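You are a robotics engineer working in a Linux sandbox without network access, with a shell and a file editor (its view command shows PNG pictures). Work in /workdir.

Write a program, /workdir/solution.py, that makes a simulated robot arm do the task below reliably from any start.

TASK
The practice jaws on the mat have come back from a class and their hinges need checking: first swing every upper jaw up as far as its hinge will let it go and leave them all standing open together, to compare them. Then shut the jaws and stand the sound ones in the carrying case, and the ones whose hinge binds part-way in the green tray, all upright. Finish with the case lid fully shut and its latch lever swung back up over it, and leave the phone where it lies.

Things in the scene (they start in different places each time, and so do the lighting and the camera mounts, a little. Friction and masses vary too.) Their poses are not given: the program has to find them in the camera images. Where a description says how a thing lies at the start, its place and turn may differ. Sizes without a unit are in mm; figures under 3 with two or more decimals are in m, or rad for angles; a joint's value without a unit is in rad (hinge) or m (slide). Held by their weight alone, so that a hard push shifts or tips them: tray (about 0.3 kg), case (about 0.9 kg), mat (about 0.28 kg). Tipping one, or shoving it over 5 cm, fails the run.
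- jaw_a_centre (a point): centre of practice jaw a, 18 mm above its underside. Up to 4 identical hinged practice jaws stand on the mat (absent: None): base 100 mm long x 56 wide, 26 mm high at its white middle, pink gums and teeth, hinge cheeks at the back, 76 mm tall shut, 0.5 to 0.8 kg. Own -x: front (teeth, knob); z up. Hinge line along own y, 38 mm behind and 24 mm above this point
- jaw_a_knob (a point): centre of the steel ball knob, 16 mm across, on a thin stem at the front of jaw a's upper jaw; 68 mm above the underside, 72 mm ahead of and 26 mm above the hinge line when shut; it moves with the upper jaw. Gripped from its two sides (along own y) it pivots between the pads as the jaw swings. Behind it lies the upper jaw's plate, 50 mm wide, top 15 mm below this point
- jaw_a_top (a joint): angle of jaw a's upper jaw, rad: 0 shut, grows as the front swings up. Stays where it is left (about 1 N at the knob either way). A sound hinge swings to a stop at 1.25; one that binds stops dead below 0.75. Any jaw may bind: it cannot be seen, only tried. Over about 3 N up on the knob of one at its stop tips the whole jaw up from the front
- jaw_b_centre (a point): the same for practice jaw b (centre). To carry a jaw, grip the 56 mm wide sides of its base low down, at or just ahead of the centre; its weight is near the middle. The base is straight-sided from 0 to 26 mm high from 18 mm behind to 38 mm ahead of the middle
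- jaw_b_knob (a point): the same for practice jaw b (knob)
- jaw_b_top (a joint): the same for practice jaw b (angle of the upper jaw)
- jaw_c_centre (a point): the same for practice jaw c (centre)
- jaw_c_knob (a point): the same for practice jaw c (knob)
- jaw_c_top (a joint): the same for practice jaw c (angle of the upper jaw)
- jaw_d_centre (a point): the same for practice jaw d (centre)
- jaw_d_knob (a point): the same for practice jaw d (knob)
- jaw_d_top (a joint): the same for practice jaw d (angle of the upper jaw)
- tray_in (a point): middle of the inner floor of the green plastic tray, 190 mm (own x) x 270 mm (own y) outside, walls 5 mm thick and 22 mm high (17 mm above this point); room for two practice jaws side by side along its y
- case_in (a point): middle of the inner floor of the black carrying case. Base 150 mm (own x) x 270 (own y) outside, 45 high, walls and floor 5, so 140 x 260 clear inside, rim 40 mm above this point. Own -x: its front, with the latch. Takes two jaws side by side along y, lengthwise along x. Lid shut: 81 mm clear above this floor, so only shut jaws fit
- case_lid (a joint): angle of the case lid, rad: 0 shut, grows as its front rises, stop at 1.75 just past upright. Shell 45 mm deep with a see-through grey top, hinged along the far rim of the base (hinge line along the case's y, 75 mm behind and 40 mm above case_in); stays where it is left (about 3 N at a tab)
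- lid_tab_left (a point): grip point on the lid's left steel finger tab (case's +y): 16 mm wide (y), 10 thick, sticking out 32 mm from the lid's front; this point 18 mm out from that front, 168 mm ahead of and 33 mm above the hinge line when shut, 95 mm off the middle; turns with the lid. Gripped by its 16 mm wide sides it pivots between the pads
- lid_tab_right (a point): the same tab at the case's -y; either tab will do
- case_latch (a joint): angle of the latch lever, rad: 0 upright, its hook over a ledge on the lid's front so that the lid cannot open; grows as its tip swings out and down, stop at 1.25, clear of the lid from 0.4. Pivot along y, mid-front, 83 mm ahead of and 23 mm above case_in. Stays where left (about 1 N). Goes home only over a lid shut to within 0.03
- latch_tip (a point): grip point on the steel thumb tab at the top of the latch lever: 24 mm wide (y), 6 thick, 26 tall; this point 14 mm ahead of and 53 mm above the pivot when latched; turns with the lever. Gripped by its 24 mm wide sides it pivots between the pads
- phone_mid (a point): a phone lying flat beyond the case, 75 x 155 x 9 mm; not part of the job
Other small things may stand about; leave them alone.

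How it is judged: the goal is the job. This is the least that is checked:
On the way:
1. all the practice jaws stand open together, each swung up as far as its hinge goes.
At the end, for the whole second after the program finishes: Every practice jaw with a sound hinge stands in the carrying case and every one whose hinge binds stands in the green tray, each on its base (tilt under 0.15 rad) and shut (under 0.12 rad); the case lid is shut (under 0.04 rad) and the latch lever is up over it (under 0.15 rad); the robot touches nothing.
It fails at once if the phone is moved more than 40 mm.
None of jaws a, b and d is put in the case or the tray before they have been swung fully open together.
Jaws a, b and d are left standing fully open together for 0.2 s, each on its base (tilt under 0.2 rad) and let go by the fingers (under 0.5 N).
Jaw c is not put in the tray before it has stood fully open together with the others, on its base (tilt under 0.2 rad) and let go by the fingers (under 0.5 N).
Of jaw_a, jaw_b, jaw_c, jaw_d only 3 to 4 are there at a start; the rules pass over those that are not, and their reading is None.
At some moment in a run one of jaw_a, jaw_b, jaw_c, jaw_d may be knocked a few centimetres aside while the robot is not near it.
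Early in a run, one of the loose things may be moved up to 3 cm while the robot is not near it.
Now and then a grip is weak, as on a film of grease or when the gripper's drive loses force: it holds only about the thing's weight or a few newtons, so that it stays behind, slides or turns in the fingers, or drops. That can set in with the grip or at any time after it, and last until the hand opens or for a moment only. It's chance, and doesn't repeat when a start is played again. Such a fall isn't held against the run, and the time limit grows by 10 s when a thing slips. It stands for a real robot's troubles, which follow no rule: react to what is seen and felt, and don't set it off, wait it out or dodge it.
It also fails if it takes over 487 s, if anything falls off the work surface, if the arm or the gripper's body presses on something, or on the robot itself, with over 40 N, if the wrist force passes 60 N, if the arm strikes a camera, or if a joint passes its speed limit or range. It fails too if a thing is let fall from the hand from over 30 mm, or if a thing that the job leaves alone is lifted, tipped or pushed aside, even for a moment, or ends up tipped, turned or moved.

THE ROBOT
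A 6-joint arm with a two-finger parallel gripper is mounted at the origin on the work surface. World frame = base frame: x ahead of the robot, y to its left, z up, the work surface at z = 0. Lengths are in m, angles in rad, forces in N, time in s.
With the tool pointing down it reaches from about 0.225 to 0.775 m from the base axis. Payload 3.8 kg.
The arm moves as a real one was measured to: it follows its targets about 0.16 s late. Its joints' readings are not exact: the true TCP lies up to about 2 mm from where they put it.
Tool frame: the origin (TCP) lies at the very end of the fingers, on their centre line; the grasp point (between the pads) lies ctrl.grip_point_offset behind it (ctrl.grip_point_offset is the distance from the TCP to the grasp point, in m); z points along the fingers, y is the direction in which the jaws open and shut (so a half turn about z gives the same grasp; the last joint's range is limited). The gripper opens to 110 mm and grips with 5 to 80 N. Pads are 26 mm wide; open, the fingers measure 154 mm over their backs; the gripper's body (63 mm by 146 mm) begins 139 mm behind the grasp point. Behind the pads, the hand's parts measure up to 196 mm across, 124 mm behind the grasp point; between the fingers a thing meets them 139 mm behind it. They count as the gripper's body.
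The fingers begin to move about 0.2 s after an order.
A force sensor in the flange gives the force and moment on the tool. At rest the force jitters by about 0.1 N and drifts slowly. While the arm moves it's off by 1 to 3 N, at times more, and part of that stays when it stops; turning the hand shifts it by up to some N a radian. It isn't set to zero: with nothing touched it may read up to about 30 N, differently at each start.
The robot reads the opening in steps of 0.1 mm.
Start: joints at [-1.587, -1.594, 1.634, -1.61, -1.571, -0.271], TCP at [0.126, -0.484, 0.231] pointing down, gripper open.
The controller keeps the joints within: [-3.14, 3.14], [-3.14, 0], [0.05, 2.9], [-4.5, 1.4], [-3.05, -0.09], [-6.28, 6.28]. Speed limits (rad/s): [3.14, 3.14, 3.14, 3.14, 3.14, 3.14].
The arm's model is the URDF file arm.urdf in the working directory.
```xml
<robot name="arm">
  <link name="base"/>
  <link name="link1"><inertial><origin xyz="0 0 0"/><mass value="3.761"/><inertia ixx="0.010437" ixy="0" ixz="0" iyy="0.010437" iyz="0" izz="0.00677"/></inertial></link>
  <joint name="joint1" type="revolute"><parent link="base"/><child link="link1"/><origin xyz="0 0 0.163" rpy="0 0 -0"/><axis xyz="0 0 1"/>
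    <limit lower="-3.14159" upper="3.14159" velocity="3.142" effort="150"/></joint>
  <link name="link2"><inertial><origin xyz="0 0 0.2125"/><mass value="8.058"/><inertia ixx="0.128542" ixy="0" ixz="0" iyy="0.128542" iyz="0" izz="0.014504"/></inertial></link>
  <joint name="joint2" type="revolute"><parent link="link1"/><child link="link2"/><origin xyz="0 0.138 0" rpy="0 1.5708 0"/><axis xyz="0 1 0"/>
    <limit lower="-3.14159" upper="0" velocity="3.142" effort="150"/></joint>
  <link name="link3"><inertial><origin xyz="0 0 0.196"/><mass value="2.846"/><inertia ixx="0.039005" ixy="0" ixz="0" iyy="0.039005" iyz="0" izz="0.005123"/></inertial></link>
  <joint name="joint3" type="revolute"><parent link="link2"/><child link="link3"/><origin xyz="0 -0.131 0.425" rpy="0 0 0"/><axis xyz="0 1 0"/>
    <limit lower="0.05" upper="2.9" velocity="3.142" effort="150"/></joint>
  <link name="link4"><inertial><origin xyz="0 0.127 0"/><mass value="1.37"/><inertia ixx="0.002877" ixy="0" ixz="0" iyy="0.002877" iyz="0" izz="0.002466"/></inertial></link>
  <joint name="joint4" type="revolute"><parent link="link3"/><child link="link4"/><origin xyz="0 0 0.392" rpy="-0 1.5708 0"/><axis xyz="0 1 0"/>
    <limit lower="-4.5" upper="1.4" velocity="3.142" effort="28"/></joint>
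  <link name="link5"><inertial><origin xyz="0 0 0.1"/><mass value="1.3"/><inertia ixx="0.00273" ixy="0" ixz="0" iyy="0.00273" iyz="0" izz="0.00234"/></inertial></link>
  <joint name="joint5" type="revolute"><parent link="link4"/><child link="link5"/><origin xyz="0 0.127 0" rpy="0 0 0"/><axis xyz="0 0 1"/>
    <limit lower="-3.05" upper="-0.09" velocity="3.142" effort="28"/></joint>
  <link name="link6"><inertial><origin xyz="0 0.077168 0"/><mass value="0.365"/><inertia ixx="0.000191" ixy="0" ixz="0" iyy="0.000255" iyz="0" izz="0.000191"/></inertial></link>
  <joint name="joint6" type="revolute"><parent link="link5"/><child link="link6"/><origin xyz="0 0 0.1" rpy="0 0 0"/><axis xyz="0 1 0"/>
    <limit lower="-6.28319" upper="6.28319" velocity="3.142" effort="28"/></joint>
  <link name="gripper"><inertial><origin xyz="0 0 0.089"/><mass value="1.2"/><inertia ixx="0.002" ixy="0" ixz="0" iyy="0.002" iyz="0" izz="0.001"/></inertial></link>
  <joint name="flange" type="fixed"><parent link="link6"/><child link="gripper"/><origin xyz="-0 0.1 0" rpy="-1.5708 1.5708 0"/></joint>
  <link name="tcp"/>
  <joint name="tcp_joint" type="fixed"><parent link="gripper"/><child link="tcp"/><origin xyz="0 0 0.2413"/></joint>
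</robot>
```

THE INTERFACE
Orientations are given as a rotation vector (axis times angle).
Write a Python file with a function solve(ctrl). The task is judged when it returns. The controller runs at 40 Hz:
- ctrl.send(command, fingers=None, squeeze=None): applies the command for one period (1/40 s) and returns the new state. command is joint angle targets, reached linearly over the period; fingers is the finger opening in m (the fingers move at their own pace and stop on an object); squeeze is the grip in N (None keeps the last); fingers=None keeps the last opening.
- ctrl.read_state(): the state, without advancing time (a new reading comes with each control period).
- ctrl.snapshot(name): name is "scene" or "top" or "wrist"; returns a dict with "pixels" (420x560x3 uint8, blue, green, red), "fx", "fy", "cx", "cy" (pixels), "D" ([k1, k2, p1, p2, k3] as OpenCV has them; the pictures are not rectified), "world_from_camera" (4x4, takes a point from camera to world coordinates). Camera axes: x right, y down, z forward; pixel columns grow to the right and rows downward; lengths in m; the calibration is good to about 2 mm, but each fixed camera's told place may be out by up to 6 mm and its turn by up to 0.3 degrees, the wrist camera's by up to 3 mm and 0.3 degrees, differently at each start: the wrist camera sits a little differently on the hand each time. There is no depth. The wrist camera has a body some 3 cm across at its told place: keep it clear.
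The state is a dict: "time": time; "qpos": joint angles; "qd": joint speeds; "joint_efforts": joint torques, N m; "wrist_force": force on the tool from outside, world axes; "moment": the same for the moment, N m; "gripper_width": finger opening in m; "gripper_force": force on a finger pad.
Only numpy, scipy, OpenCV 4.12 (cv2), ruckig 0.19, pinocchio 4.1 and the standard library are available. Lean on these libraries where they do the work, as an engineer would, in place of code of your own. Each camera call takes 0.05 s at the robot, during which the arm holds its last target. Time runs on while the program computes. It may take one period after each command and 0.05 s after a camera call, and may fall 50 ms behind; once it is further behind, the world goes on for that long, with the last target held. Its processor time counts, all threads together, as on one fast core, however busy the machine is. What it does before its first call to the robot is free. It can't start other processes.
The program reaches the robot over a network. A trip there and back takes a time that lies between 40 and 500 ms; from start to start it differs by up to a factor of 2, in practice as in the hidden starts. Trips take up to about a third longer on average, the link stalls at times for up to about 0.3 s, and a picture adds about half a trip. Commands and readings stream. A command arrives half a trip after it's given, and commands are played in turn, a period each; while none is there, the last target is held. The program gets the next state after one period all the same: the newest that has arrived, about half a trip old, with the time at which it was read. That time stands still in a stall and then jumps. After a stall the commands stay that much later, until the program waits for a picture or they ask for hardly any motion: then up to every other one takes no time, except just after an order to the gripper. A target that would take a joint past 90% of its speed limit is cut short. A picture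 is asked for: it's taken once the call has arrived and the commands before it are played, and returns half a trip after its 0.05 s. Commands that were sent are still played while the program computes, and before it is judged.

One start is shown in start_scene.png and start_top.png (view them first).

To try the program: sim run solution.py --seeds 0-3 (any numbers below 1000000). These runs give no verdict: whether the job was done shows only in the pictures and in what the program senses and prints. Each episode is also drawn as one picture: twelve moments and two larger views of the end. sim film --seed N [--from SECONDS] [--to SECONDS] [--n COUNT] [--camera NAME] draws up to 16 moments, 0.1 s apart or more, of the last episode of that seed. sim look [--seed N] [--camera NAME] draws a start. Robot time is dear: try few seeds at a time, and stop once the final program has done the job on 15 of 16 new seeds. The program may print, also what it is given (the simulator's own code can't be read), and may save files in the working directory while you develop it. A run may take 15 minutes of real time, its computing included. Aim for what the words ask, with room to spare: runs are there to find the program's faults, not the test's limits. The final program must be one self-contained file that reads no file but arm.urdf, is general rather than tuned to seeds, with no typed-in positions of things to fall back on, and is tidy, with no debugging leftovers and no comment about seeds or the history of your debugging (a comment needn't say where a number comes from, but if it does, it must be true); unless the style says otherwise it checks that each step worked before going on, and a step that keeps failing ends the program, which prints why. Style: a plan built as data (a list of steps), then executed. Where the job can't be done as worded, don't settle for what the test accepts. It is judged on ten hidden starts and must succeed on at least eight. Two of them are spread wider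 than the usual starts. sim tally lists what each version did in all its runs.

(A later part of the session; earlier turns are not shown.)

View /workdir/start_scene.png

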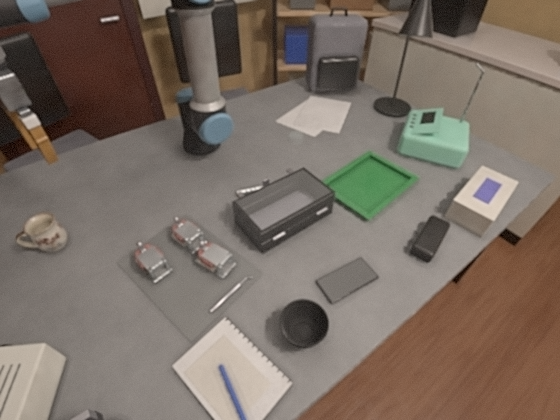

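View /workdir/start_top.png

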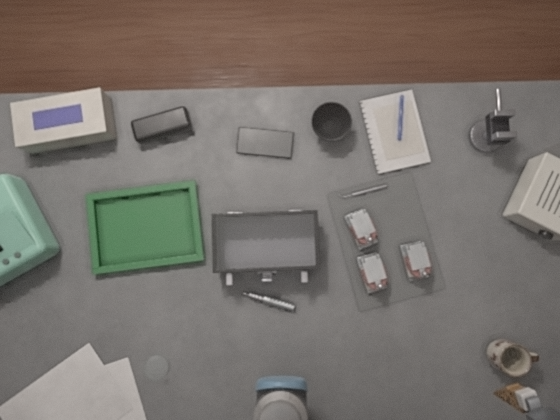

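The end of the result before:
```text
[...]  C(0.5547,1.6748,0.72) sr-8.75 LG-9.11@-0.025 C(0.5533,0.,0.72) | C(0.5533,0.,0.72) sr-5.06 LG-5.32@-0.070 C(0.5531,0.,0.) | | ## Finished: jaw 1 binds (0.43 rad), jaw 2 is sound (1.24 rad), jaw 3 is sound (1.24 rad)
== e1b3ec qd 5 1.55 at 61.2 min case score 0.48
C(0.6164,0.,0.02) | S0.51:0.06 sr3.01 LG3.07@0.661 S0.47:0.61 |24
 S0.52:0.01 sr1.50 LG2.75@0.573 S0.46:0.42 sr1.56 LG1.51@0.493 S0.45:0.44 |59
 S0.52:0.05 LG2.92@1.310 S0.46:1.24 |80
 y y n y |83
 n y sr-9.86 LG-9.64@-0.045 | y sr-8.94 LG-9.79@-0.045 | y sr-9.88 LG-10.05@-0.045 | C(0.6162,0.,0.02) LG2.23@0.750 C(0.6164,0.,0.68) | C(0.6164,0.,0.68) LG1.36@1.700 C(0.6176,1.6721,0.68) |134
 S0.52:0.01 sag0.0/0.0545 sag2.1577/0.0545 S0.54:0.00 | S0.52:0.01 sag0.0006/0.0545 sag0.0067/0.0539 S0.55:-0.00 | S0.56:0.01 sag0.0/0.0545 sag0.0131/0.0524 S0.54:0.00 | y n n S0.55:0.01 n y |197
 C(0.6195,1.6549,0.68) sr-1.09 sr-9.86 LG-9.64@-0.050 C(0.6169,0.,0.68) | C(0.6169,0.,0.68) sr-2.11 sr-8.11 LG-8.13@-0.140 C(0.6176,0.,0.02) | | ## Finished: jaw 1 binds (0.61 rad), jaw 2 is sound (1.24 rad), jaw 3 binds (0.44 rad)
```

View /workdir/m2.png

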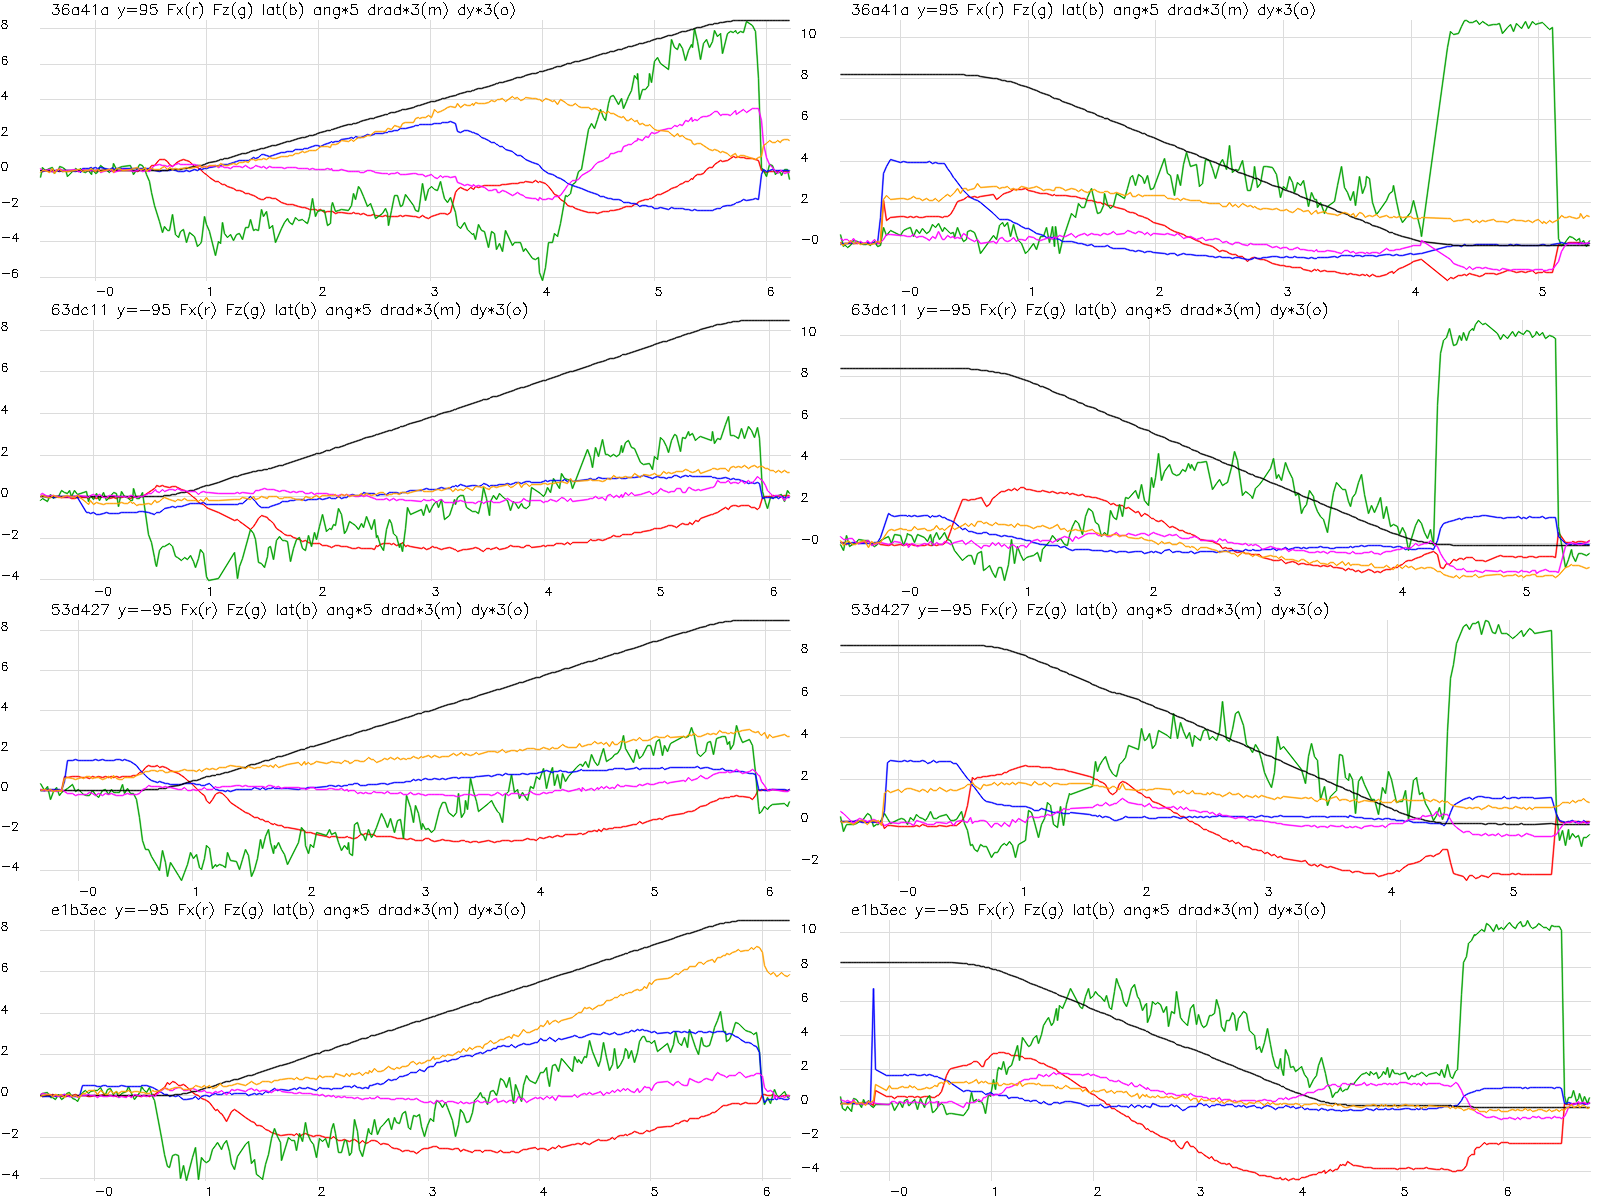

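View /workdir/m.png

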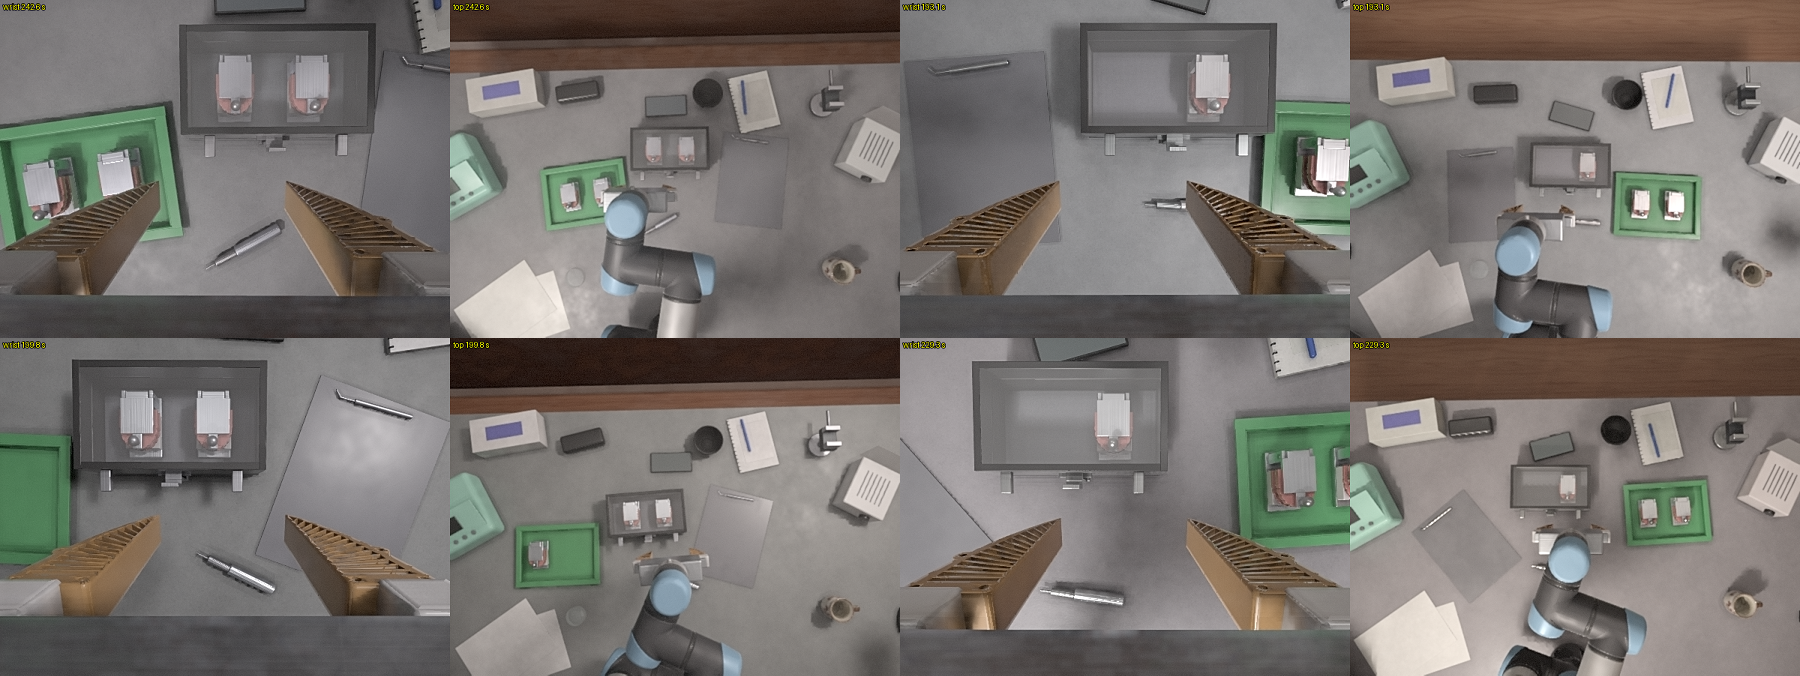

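```bash
cd /workdir && python3 dev/show.py 36a41a | grep -E "stereo|CASE|shift|^ " | cut -c1-220; cp m.png m3.png; python3 dev/show.py e1b3ec 24 200 | grep -vE "fit|still" | cut -c1-200
```

View /workdir/m3.png

View /workdir/m2.png

```text
4.7 0.35 0.39 0.47 0.46 0.37 0.37  fit #2 CASE 0.46 [ 0.6344 -0.0175  0.      0.0107  0.      0.     -0.0026  0.    ]
4.7  fit #2 CASE 0.46 [ 0.6344 -0.0175 -0.0005  0.0099  0.      0.      0.      0.    ]
4.7  survey shift [[ 0.4974 -0.3352  0.7796]
 [ 0.1211 -0.3786  0.4026]] tray [0.4922 0.2826 0.     0.118 ]
8.5 0.48 0.95 0.44  stereo #4 JAW 0.38 [ 0.5943 -0.2578  0.002  -0.1766  0.      0.     -0.0134  0.    ]  -0.01:0.38 -0.00:0.38 0.13:0.38 -0.02:0.38 -0.01:0.38 -0.01:0.39 -0.03:0.37 0.04:0.36 -0.08:0.35 0.04:0.38 -0.04:0
12.0 0.41 0.95 0.50  stereo #6 JAW 0.53 [ 0.6081 -0.2526  0.002  -0.1956  0.      0.      0.0477  0.    ]  0.05:0.54 0.04:0.53 0.03:0.53 0.04:0.54 0.05:0.53 0.04:0.54 tilt 0.01:0.54
28.5 0.93  stereo #8 JAW 0.45 [ 0.6079 -0.2529  0.002  -0.1777  0.      0.      1.2458  0.    ]  1.01:0.36 1.24:0.44 1.25:0.44 1.24:0.45 1.25:0.45 1.25:0.46 1.23:0.36 1.22:0.35 1.20:0.35 1.28:0.35 1.29:0.35 1.20:0.38 1.2
32.4 0.94  stereo #10 JAW 0.52 [ 0.5791 -0.3864  0.002   0.0016  0.      0.      0.0535  0.    ]  0.05:0.52 0.06:0.52 0.06:0.52 0.06:0.51 0.05:0.52 0.06:0.52 tilt 0.01:0.52
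46.4 0.92  stereo #12 JAW 0.44 [ 0.5781 -0.3866  0.002   0.0031  0.      0.      0.6174  0.    ]  0.49:0.37 0.62:0.44 0.62:0.44 0.62:0.44 0.69:0.41 0.62:0.44 0.62:0.44 0.63:0.45 0.66:0.38 0.65:0.43 0.70:0.35 0.67:0.28 0.
51.1 0.92  stereo #14 JAW 0.52 [ 0.4623 -0.2385  0.002  -0.0383  0.      0.      0.0655  0.    ]  0.06:0.51 0.07:0.51 0.06:0.52 0.06:0.51 0.07:0.51 0.06:0.52 0.07:0.52 0.06:0.52 tilt 0.01:0.52
63.8 0.95  stereo #16 JAW 0.44 [ 0.4622 -0.2385  0.002  -0.0376  0.      0.      0.4414  0.    ]  0.44:0.44 0.44:0.44 0.44:0.44 0.44:0.44 0.44:0.44 0.44:0.44 0.44:0.44 0.44:0.45 0.53:0.34 0.55:0.40 0.55:0.30 0.52:0.36 0.
67.4 0.95  stereo #18 JAW 0.51 [ 0.4458 -0.3653  0.002  -0.0007  0.      0.      0.0544  0.    ]  0.06:0.51 0.05:0.51 0.06:0.51 0.06:0.51 0.05:0.51 0.06:0.51 tilt 0.01:0.51
83.8 0.93  stereo #20 JAW 0.44 [ 0.4459 -0.3647  0.002  -0.0013  0.      0.      1.2496  0.    ]  1.25:0.43 1.25:0.44 1.25:0.44 1.25:0.44 1.25:0.44 1.25:0.45 1.27:0.37 1.25:0.35 1.22:0.33 1.26:0.39 1.25:0.34 1.23:0.37 1.
122.2 0.43 0.37 0.37  fit #28 CASE 0.47 [ 0.6349 -0.0177 -0.0005  0.0147  0.      0.     -0.0081  0.    ]
122.2  fit #28 CASE 0.47 [ 0.6347 -0.0178 -0.0005  0.0167  0.      0.      0.      0.    ]
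131.2 0.39 0.40  fit #30 CASE 0.47 [ 0.6366 -0.0179 -0.0005  0.0169  0.      0.     -0.0314  0.02  ]
131.2  fit #30 CASE 0.46 [ 0.6336 -0.0178 -0.0003  0.0102  0.      0.      0.      0.02  ]
143.6 0.32 0.37  fit #32 CASE 0.55 [ 0.6397 -0.0172 -0.0003 -0.0128  0.      0.      1.6374  0.7   ]
146.9 0.94  stereo #34 JAW 0.52 [ 0.4625 -0.2386  0.002  -0.037   0.      0.      0.0169  0.    ]  0.03:0.52 0.03:0.52 0.02:0.52 0.03:0.52 0.02:0.52 0.02:0.53 tilt 0.01:0.53
160.9 0.82  stereo #39 JAW 0.55 [ 0.4847  0.3383  0.005   0.1241  0.      0.     -0.0051  0.    ]  -0.01:0.55 -0.01:0.56 -0.00:0.55 -0.00:0.56 -0.01:0.55 -0.00:0.56 tilt 0.00:0.55
164.7 0.94  stereo #41 JAW 0.53 [ 0.5791 -0.3867  0.002   0.0047  0.      0.      0.0209  0.    ]  0.03:0.53 0.04:0.53 0.02:0.53 0.03:0.53 0.02:0.53 0.02:0.54 tilt 0.01:0.54
179.0 0.83  stereo #46 JAW 0.56 [0.4987 0.223  0.005  0.127  0.     0.     0.0016 0.    ]  -0.01:0.56 -0.01:0.56 -0.00:0.56 -0.01:0.56 0.00:0.56 0.00:0.56 tilt 0.00:0.56
182.4 0.94  stereo #48 JAW 0.53 [ 0.6079 -0.2531  0.002  -0.1889  0.      0.      0.0254  0.    ]  0.04:0.53 0.03:0.53 0.04:0.53 0.02:0.53 0.03:0.53 0.02:0.54 tilt 0.00:0.54
195.0 0.93  stereo #52 JAW 0.55 [ 0.6402  0.0394  0.005  -0.0147  0.      0.      0.0048  0.    ]  0.00:0.55 0.01:0.55 0.01:0.55 0.01:0.55 0.00:0.55 0.01:0.55 tilt 0.01:0.55
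198.9 0.94  stereo #54 JAW 0.53 [ 0.4462 -0.3649  0.002  -0.0127  0.      0.      0.0174  0.    ]  0.02:0.53 0.02:0.53 0.03:0.53 0.03:0.53 0.02:0.53 0.02:0.54 tilt 0.00:0.54
211.5 0.93  stereo #58 JAW 0.55 [ 0.6386 -0.0764  0.005  -0.0132  0.      0.     -0.0011  0.    ]  0.01:0.55 0.01:0.55 0.01:0.55 0.00:0.55 -0.00:0.55 0.00:0.55 tilt 0.01:0.55
214.7 0.78  stereo #60 JAW 0.56 [ 0.4987  0.2232  0.005   0.1224  0.      0.     -0.0059  0.    ]  -0.00:0.56 -0.01:0.56 -0.00:0.55 -0.00:0.56 -0.01:0.56 -0.01:0.56 tilt 0.01:0.56
218.6 0.42 0.41  fit #62 CASE 0.55 [ 0.6392 -0.0172 -0.0003 -0.012   0.      0.      1.6394  0.7   ]
230.8 0.39 0.39  fit #64 CASE 0.45 [ 0.6382 -0.0181 -0.0003 -0.0259  0.      0.      0.0039  0.7   ]
230.8  fit #64 CASE 0.45 [ 0.6385 -0.0182 -0.0002 -0.0255  0.      0.      0.      0.7   ]
240.2 0.37 0.37  fit #66 CASE 0.46 [ 0.6383 -0.0181 -0.0002 -0.0268  0.      0.      0.0015  0.7   ]
240.2  fit #66 CASE 0.46 [ 0.6385 -0.0182 -0.0003 -0.0266  0.      0.      0.      0.7   ]
29.1 0.93 0.94  stereo #9 JAW 0.52 [0.4152 0.2494 0.002  0.6337 0.     0.     0.0109 0.    ]  0.01:0.52 0.01:0.52 0.02:0.52 0.01:0.52 0.01:0.52 0.01:0.53 tilt 0.00:0.53
33.0  grip 0.0129 6.0
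36.4  turn (0.91, 0.18) -> True cmd 0.604 meas 0.477
37.2  turn (np.float64(0.5030326743383475), 0.3) -> False cmd 0.503 meas 0.576
37.9  steady_resistance 1.50
39.4  turn (np.float64(0.6230326743383475), 0.05) -> True cmd 0.573 meas 0.533
40.8  let_go 2.75 at 0.573
44.4 0.94  stereo #11 JAW 0.46 [0.4139 0.2486 0.002  0.6379 0.     0.     0.4246 0.    ]  0.42:0.46 0.42:0.46 0.42:0.46 0.55:0.40 0.55:0.40 0.43:0.45 0.42:0.46 0.43:0.46 0.53:0.37 0.57:0.39 0.58:0.34 
48.8  grip 0.0129 6.0
49.8  turn (np.float64(0.22461643670653114), 0.5) -> False cmd 0.225 meas 0.356
52.6  turn (0.91, 0.18) -> True cmd 0.580 meas 0.468
53.3  turn (np.float64(0.49261876123665305), 0.3) -> False cmd 0.493 meas 0.556
54.0  steady_resistance 1.56
55.3  let_go 1.51 at 0.493
58.9 0.94  stereo #13 JAW 0.45 [0.4131 0.2482 0.002  0.6346 0.     0.     0.4367 0.    ]  0.44:0.44 0.44:0.45 0.44:0.45 0.45:0.45 0.44:0.45 0.44:0.45 0.44:0.45 0.44:0.45 0.45:0.37 0.48:0.37 0.51:0.39 
58.9  ##  59.6 s  done: swing jaw 3 up to its stop
63.4 0.96  stereo #15 JAW 0.52 [0.3139 0.3625 0.002  0.5449 0.     0.     0.054  0.    ]  0.05:0.52 0.05:0.52 0.05:0.52 0.06:0.38 0.05:0.52 0.05:0.52 tilt 0.00:0.52
67.3  grip 0.0129 6.0
72.4  turn (0.91, 0.18) -> False cmd 0.910 meas 0.800
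73.6  turn (1.21, 0.4) -> False cmd 1.210 meas 1.043
75.4  turn (1.45, 0.06) -> True cmd 1.310 meas 1.270
76.7  let_go 2.92 at 1.310
80.3 0.93  stereo #17 JAW 0.46 [0.3138 0.362  0.002  0.5532 0.     0.     1.2421 0.    ]  1.10:0.35 1.24:0.46 1.24:0.46 1.24:0.46 1.24:0.46 1.25:0.46 1.22:0.35 1.26:0.34 1.25:0.35 1.28:0.34 1.26:0.34 
80.3  ##  81.0 s  done: swing jaw 2 up to its stop
82.9  ##  83.6 s  done: have all jaws stand open together
88.1  grip 0.0129 6.0
90.2  turn (-0.045, 0.9) -> False cmd -0.045 meas 0.198
90.9  steady_resistance -9.86
91.9  let_go -9.64 at -0.045
91.9  ##  91.9 s  done: shut jaw 2
96.7  grip 0.0129 6.0
97.9  turn (-0.045, 0.9) -> False cmd -0.045 meas 0.161
98.6  steady_resistance -8.94
99.5  let_go -9.79 at -0.045
99.5  ##  99.5 s  done: shut jaw 3
104.3  grip 0.0129 6.0
105.6  turn (-0.045, 0.9) -> False cmd -0.045 meas 0.269
106.5  steady_resistance -9.88
107.4  let_go -10.05 at -0.045
107.4  ## 107.4 s  done: shut jaw 1
111.6  look_at_case [ 0.6162  0.0547 -0.0013 -0.0219  0.      0.      0.      0.02  ]
115.3  grip 0.0220 6.0
116.8  turn (0.75, 0.8) -> False cmd 0.750 meas 0.484
117.9  let_go 2.23 at 0.750
121.3  look_at_case [ 0.6164  0.0546 -0.0012 -0.0229  0.      0.      0.      0.68  ]
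121.3  ## 122.0 s  done: open the latch
121.3  look_at_case [ 0.6164  0.0546 -0.0012 -0.0229  0.      0.      0.      0.68  ]
125.0  grip 0.0147 6.0
130.3  turn (1.7, 0.35) -> False cmd 1.700 meas 1.565
131.3  let_go 1.36 at 1.700
134.2  look_at_case [ 0.6176  0.0555 -0.0012 -0.0205  0.      0.      1.6721  0.68  ]
134.2  ## 134.8 s  done: open the lid
138.2 0.96  stereo #29 JAW 0.52 [0.4134 0.2483 0.002  0.6348 0.     0.     0.0096 0.    ]  0.01:0.52 0.01:0.52 0.01:0.52 0.01:0.52 0.01:0.52 0.01:0.52 tilt 0.00:0.52
138.2  grips_for crowded False pick [0.411  0.2465 0.008  0.6348 0.     0.    ] put [ 0.5288 -0.4015  0.011   0.0501  0.      0.    ]
138.2  way_between [[0.411, 0.247, 0.1], [0.529, -0.402, 0.1]]
142.8  grip 0.0545 18.0
143.5  sag_in_hand 0.0 w 0.0545 f 18.0
148.1  sag_in_hand 2.1577191215658813e-05 w 0.0545 f 18.0
153.6 0.58  stereo #34 JAW 0.54 [ 0.5317 -0.4018  0.005   0.0493  0.      0.      0.0003  0.    ]  0.01:0.54 0.01:0.54 0.01:0.54 0.01:0.54 0.00:0.54 0.00:0.54 tilt 0.01:0.54
153.6  ## 154.3 s  done: stand jaw 3 in the tray
157.8 0.96  stereo #36 JAW 0.52 [0.4952 0.3485 0.002  0.5999 0.     0.     0.0086 0.    ]  0.01:0.52 0.01:0.52 0.02:0.52 0.01:0.52 0.01:0.52 0.01:0.52 tilt 0.00:0.52
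157.8  grips_for crowded False pick [0.4927 0.3468 0.008  0.5999 0.     0.    ] put [ 0.5232 -0.2856  0.011   0.0489  0.      0.    ]
157.8  way_between [[0.493, 0.347, 0.1], [0.523, -0.286, 0.1]]
162.3  grip 0.0545 18.0
163.1  sag_in_hand 0.0006231126900883835 w 0.0545 f 18.0
167.6  sag_in_hand 0.006794862841418714 w 0.0539 f 18.0
173.2 0.67  stereo #41 JAW 0.55 [ 0.5256 -0.286   0.005   0.0503  0.      0.     -0.0049  0.    ]  -0.00:0.55 0.00:0.55 0.00:0.55 0.01:0.55 -0.00:0.55 -0.01:0.55 tilt 0.01:0.55
173.2  ## 173.8 s  done: stand jaw 1 in the tray
177.3 0.95  stereo #43 JAW 0.56 [0.3142 0.3625 0.002  0.5475 0.     0.     0.0054 0.    ]  0.00:0.56 0.01:0.56 0.01:0.56 0.01:0.56 0.01:0.56 0.01:0.56 tilt 0.00:0.56
177.3  grips_for crowded False pick [0.3117 0.3609 0.008  0.5475 0.     0.    ] put [ 0.6134 -0.0025  0.0098 -0.0205  0.      0.    ]
177.3  way_between [[0.312, 0.361, 0.1], [0.613, -0.002, 0.1]]
181.3  grip 0.0545 18.0
182.0  sag_in_hand 0.0 w 0.0545 f 18.0
185.9  sag_in_hand 0.013102799039889645 w 0.0524 f 18.0
191.6 0.93  stereo #47 JAW 0.54 [ 0.6154 -0.0034  0.005  -0.0244  0.      0.      0.0008  0.    ]  0.00:0.53 0.01:0.53 0.01:0.53 0.01:0.54 0.00:0.54 0.00:0.54 tilt 0.01:0.54
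191.6  ## 192.2 s  done: stand jaw 2 in the case
195.5 0.64  stereo #49 JAW 0.55 [ 0.5252 -0.2861  0.005   0.0509  0.      0.      0.0101  0.    ]  0.00:0.55 0.01:0.55 0.01:0.55 0.00:0.55 0.01:0.55 0.01:0.55 tilt 0.00:0.55
197.0  ## 197.7 s  done: have all jaws stand shut in their places
```

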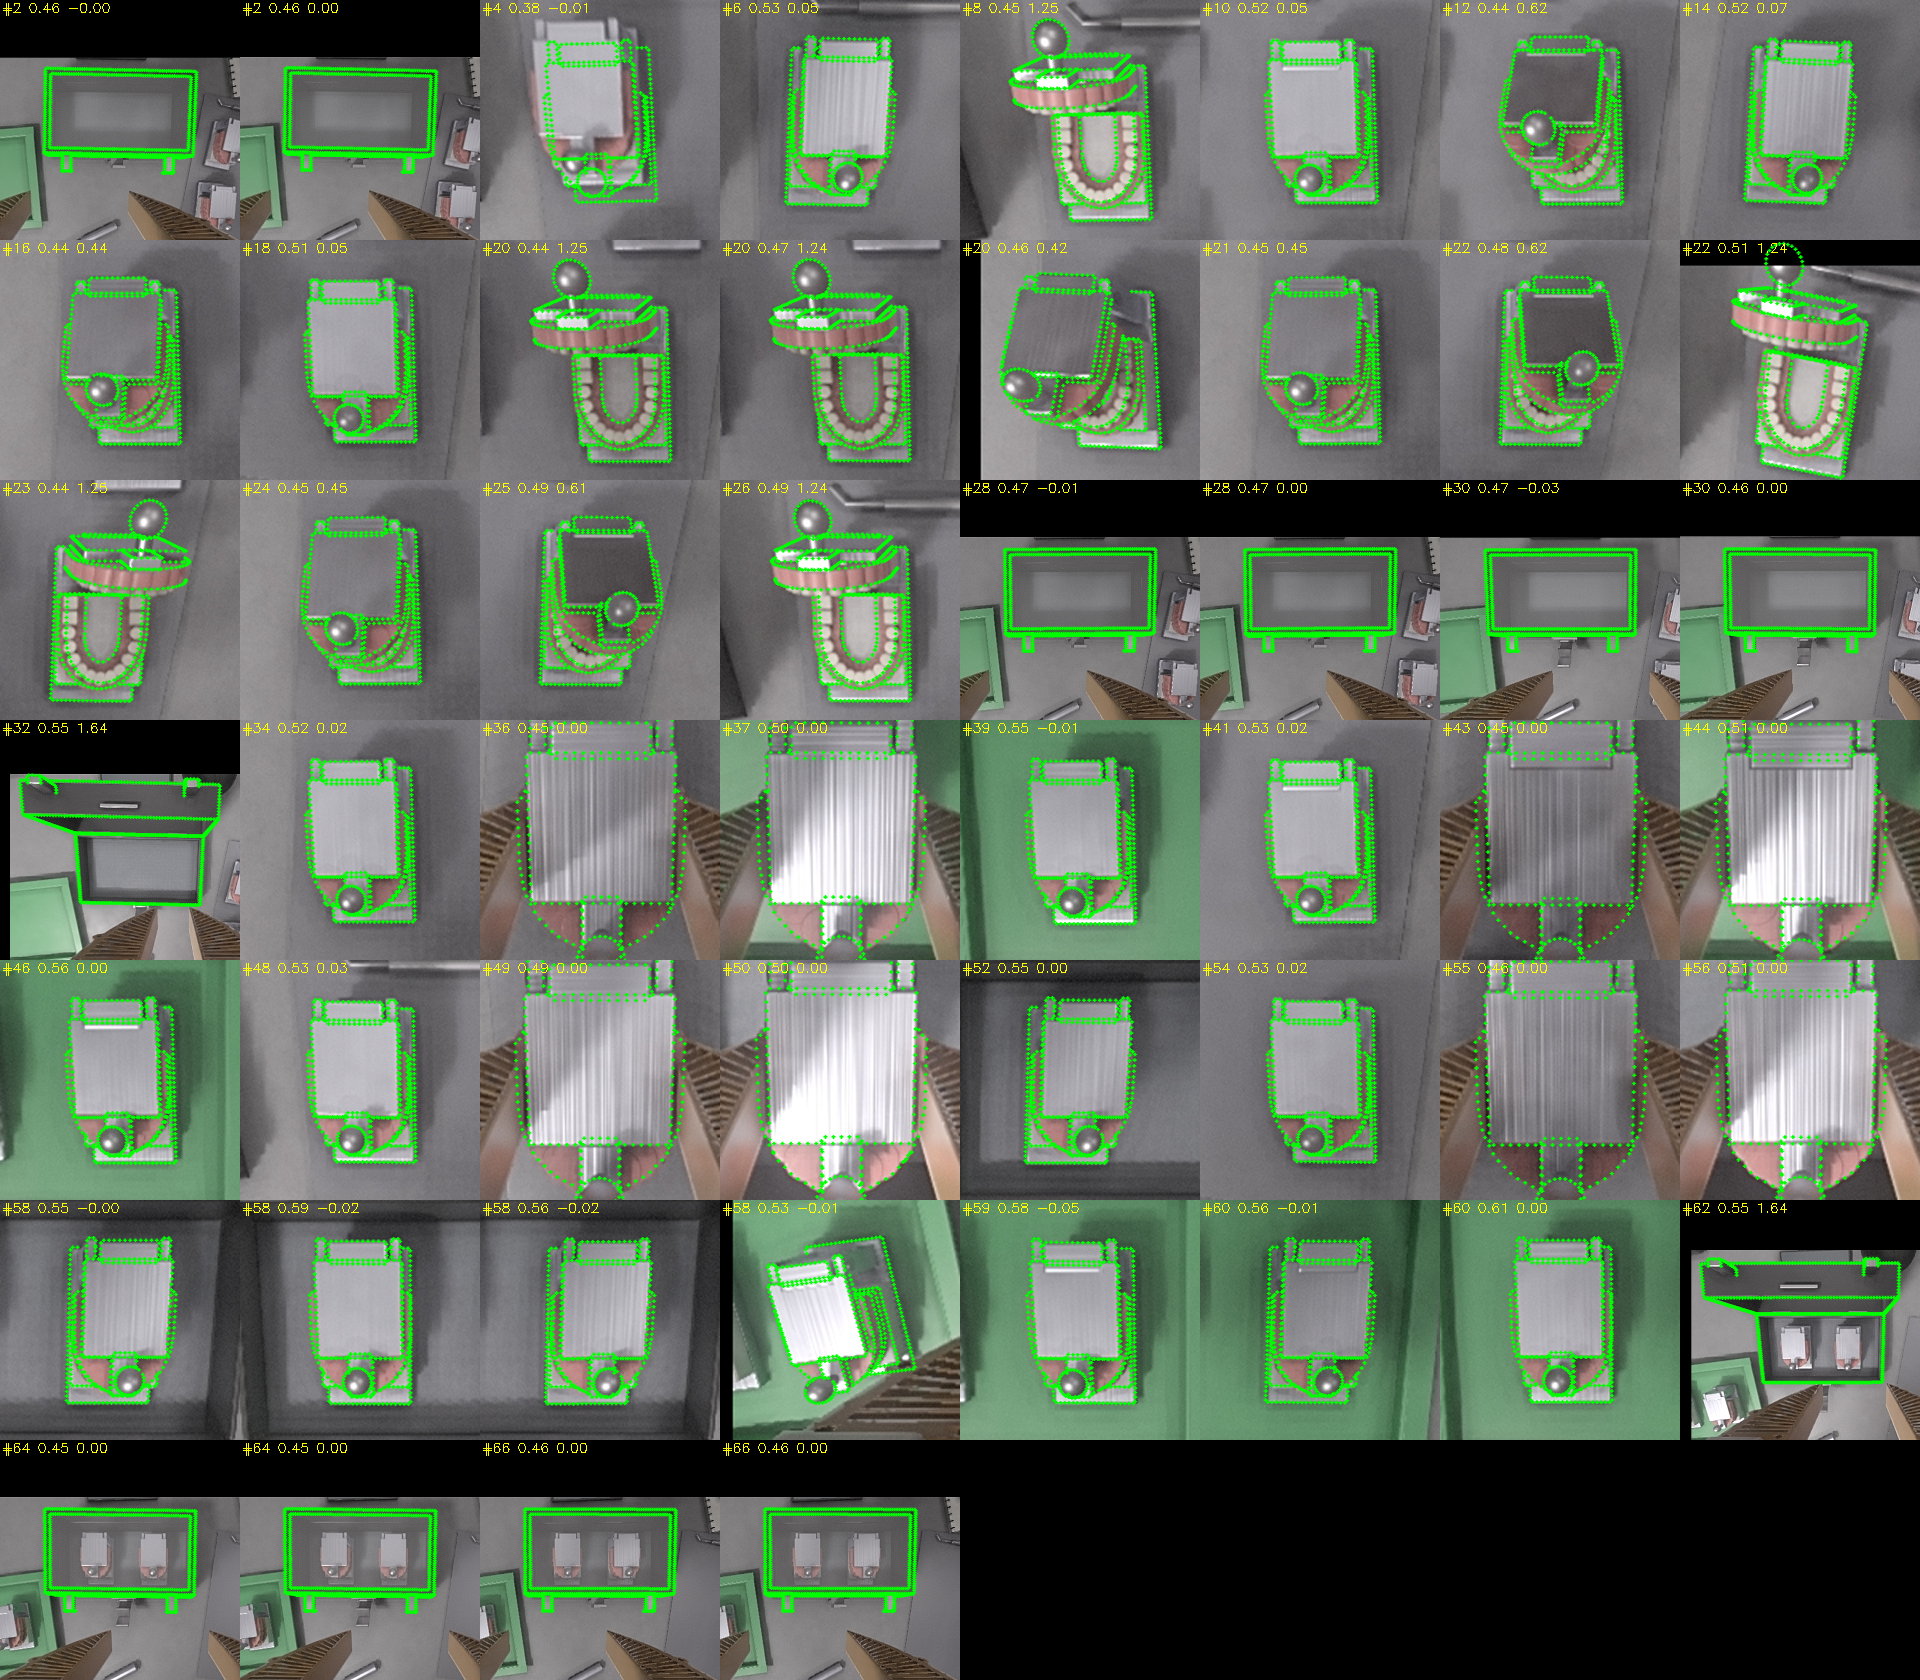

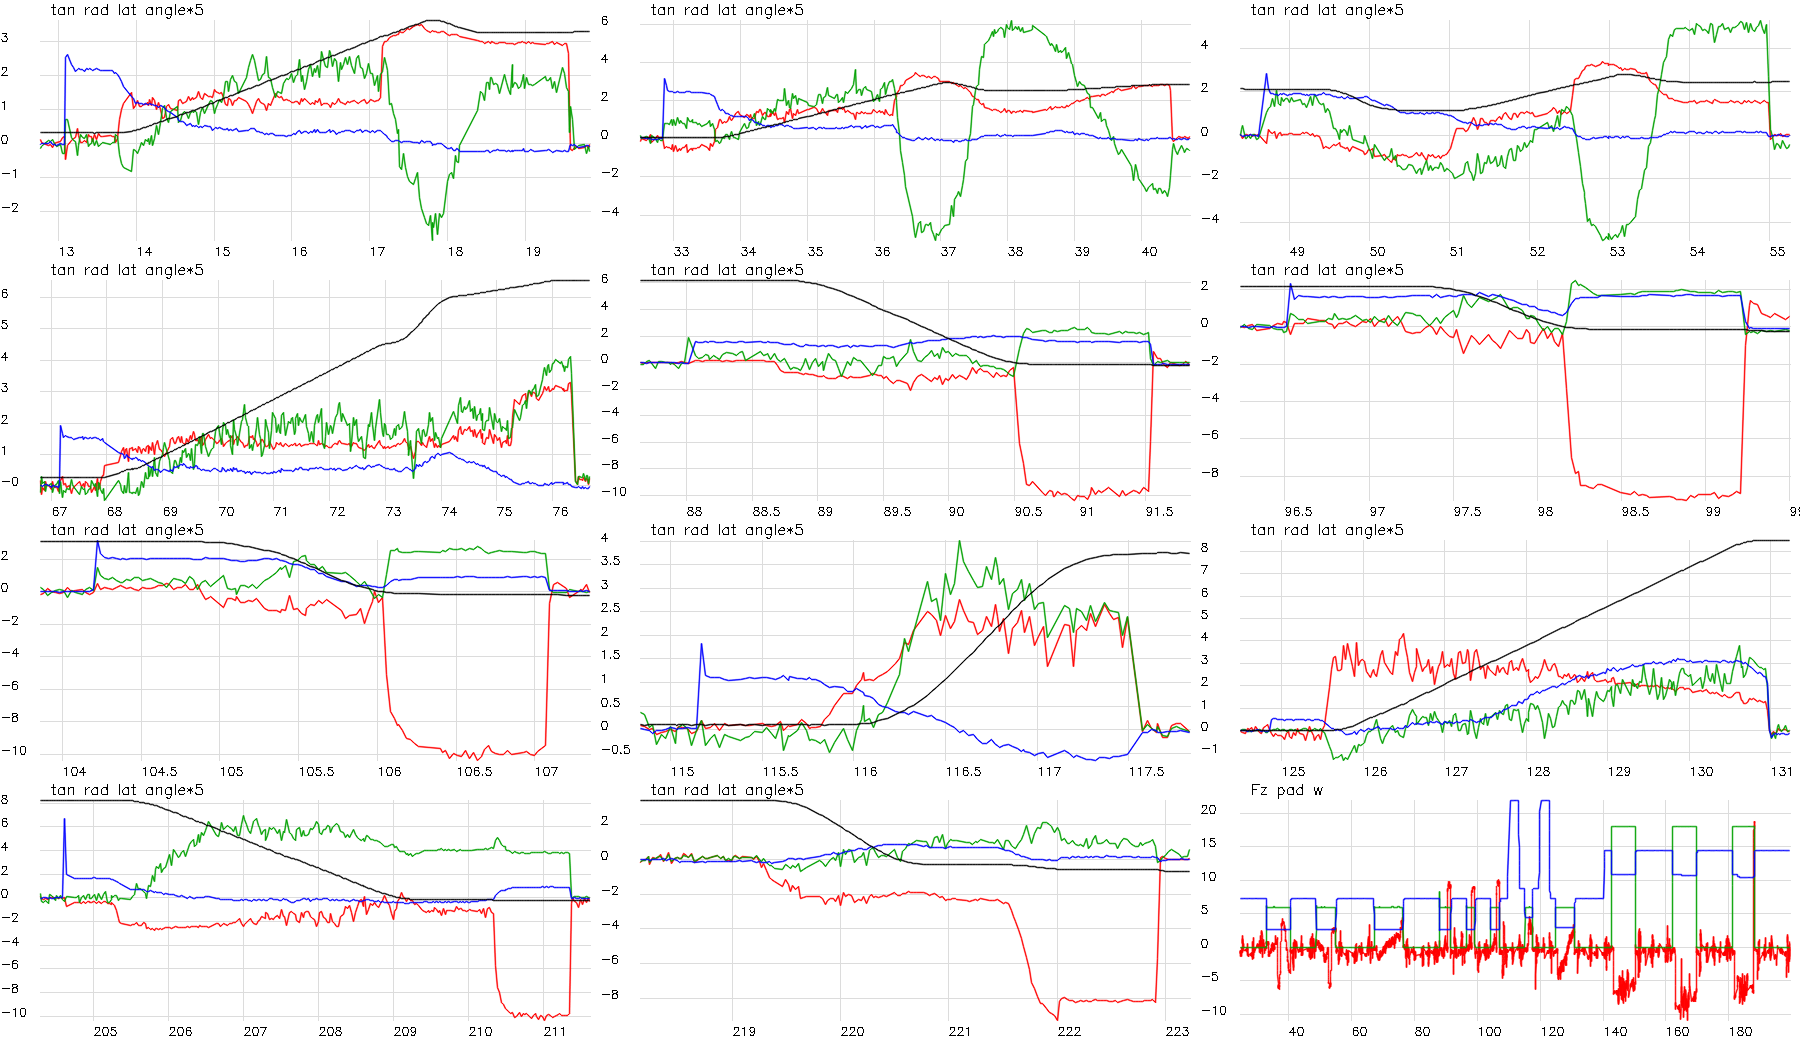

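```bash
cd /workdir && cat > dev/carry.py <<'E'
import sys;sys.path.insert(0,'dev');sys.path.insert(0,'.')
from vt import *
from solution import *
ims=[]
for r in sys.argv[1:]:
    import solution;sys.modules['program']=solution
    L=pickle.load(open('data/run_%s.pkl'%r,'rb'))
    class C:
        def read_state(s):return L['states'][0]
    arm=Arm(C());arm.readings=deque()
    for s in L['states']:arm.record(s)
    R=list(arm.readings)
    for t,m in L['ev']:
        if m.startswith('grip 0.05'):
            rr=[x for x in R if t-.6<x.time<t+9];T=np.array([x.time for x in rr])-t;fr=rr[:10]
            F=np.array([x.force for x in rr]);F-=F[:10].mean(0);M=np.array([x.moment for x in rr]);M-=M[:10].mean(0)
            My=np.array([rotation_of(x.hand)[:,1]@mm for x,mm in zip(rr,M)])
            ims.append(plot([(T,F[:,2]),(T,np.array([x.pad_force for x in rr])),(T,np.clip(np.array([x.width for x in rr])*1e3-54.5,-5,1)*4),(T,np.array([x.hand[2] for x in rr])*100),(T,My*10)],600,260,r+' Fz pad dw*4 z(cm) My*10'))
cv2.imwrite('m2.png',sheet(ims,3))
E
python3 dev/carry.py e1b3ec 63dc11 53d427; python3 - <<'E'
import sys;sys.path.insert(0,'dev');sys.path.insert(0,'.')
from vt import *
from solution import *
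L=loadrun('e1b3ec')
ims=[]
for i,n,sc,p,eye in L['fits']:
    sh=L['shots'][i]
    if n=='JAW' and 0.04<sh['state']['gripper_width']<.06:
        v=View(sh);v.bgr=sh['pixels'];v.eye=eye;print(i,sc,p);ims.append(overlay(v,JAW,p,130,2))
cv2.imwrite('m.png',sheet(ims,3))
E
```

View /workdir/m2.png

View /workdir/m.png

```text
31 0.445123882561936 [ 0.4129  0.2485  0.0135  0.6332 -0.0042  0.      0.      0.    ]
32 0.4818911548575473 [ 0.5295 -0.4009  0.0325  0.0511  0.023   0.      0.      0.    ]
38 0.4456390771985739 [ 0.4947  0.3486  0.0125  0.5981 -0.0169  0.      0.      0.    ]
39 0.5023450819765196 [ 0.5238 -0.2849  0.0265  0.0482  0.0385  0.      0.      0.    ]
44 0.4596743727143014 [ 0.3135  0.3624  0.015   0.548  -0.0067  0.      0.      0.    ]
45 0.4997143192161728 [ 0.6146 -0.0024  0.0174 -0.0197  0.0064  0.      0.      0.    ]
```

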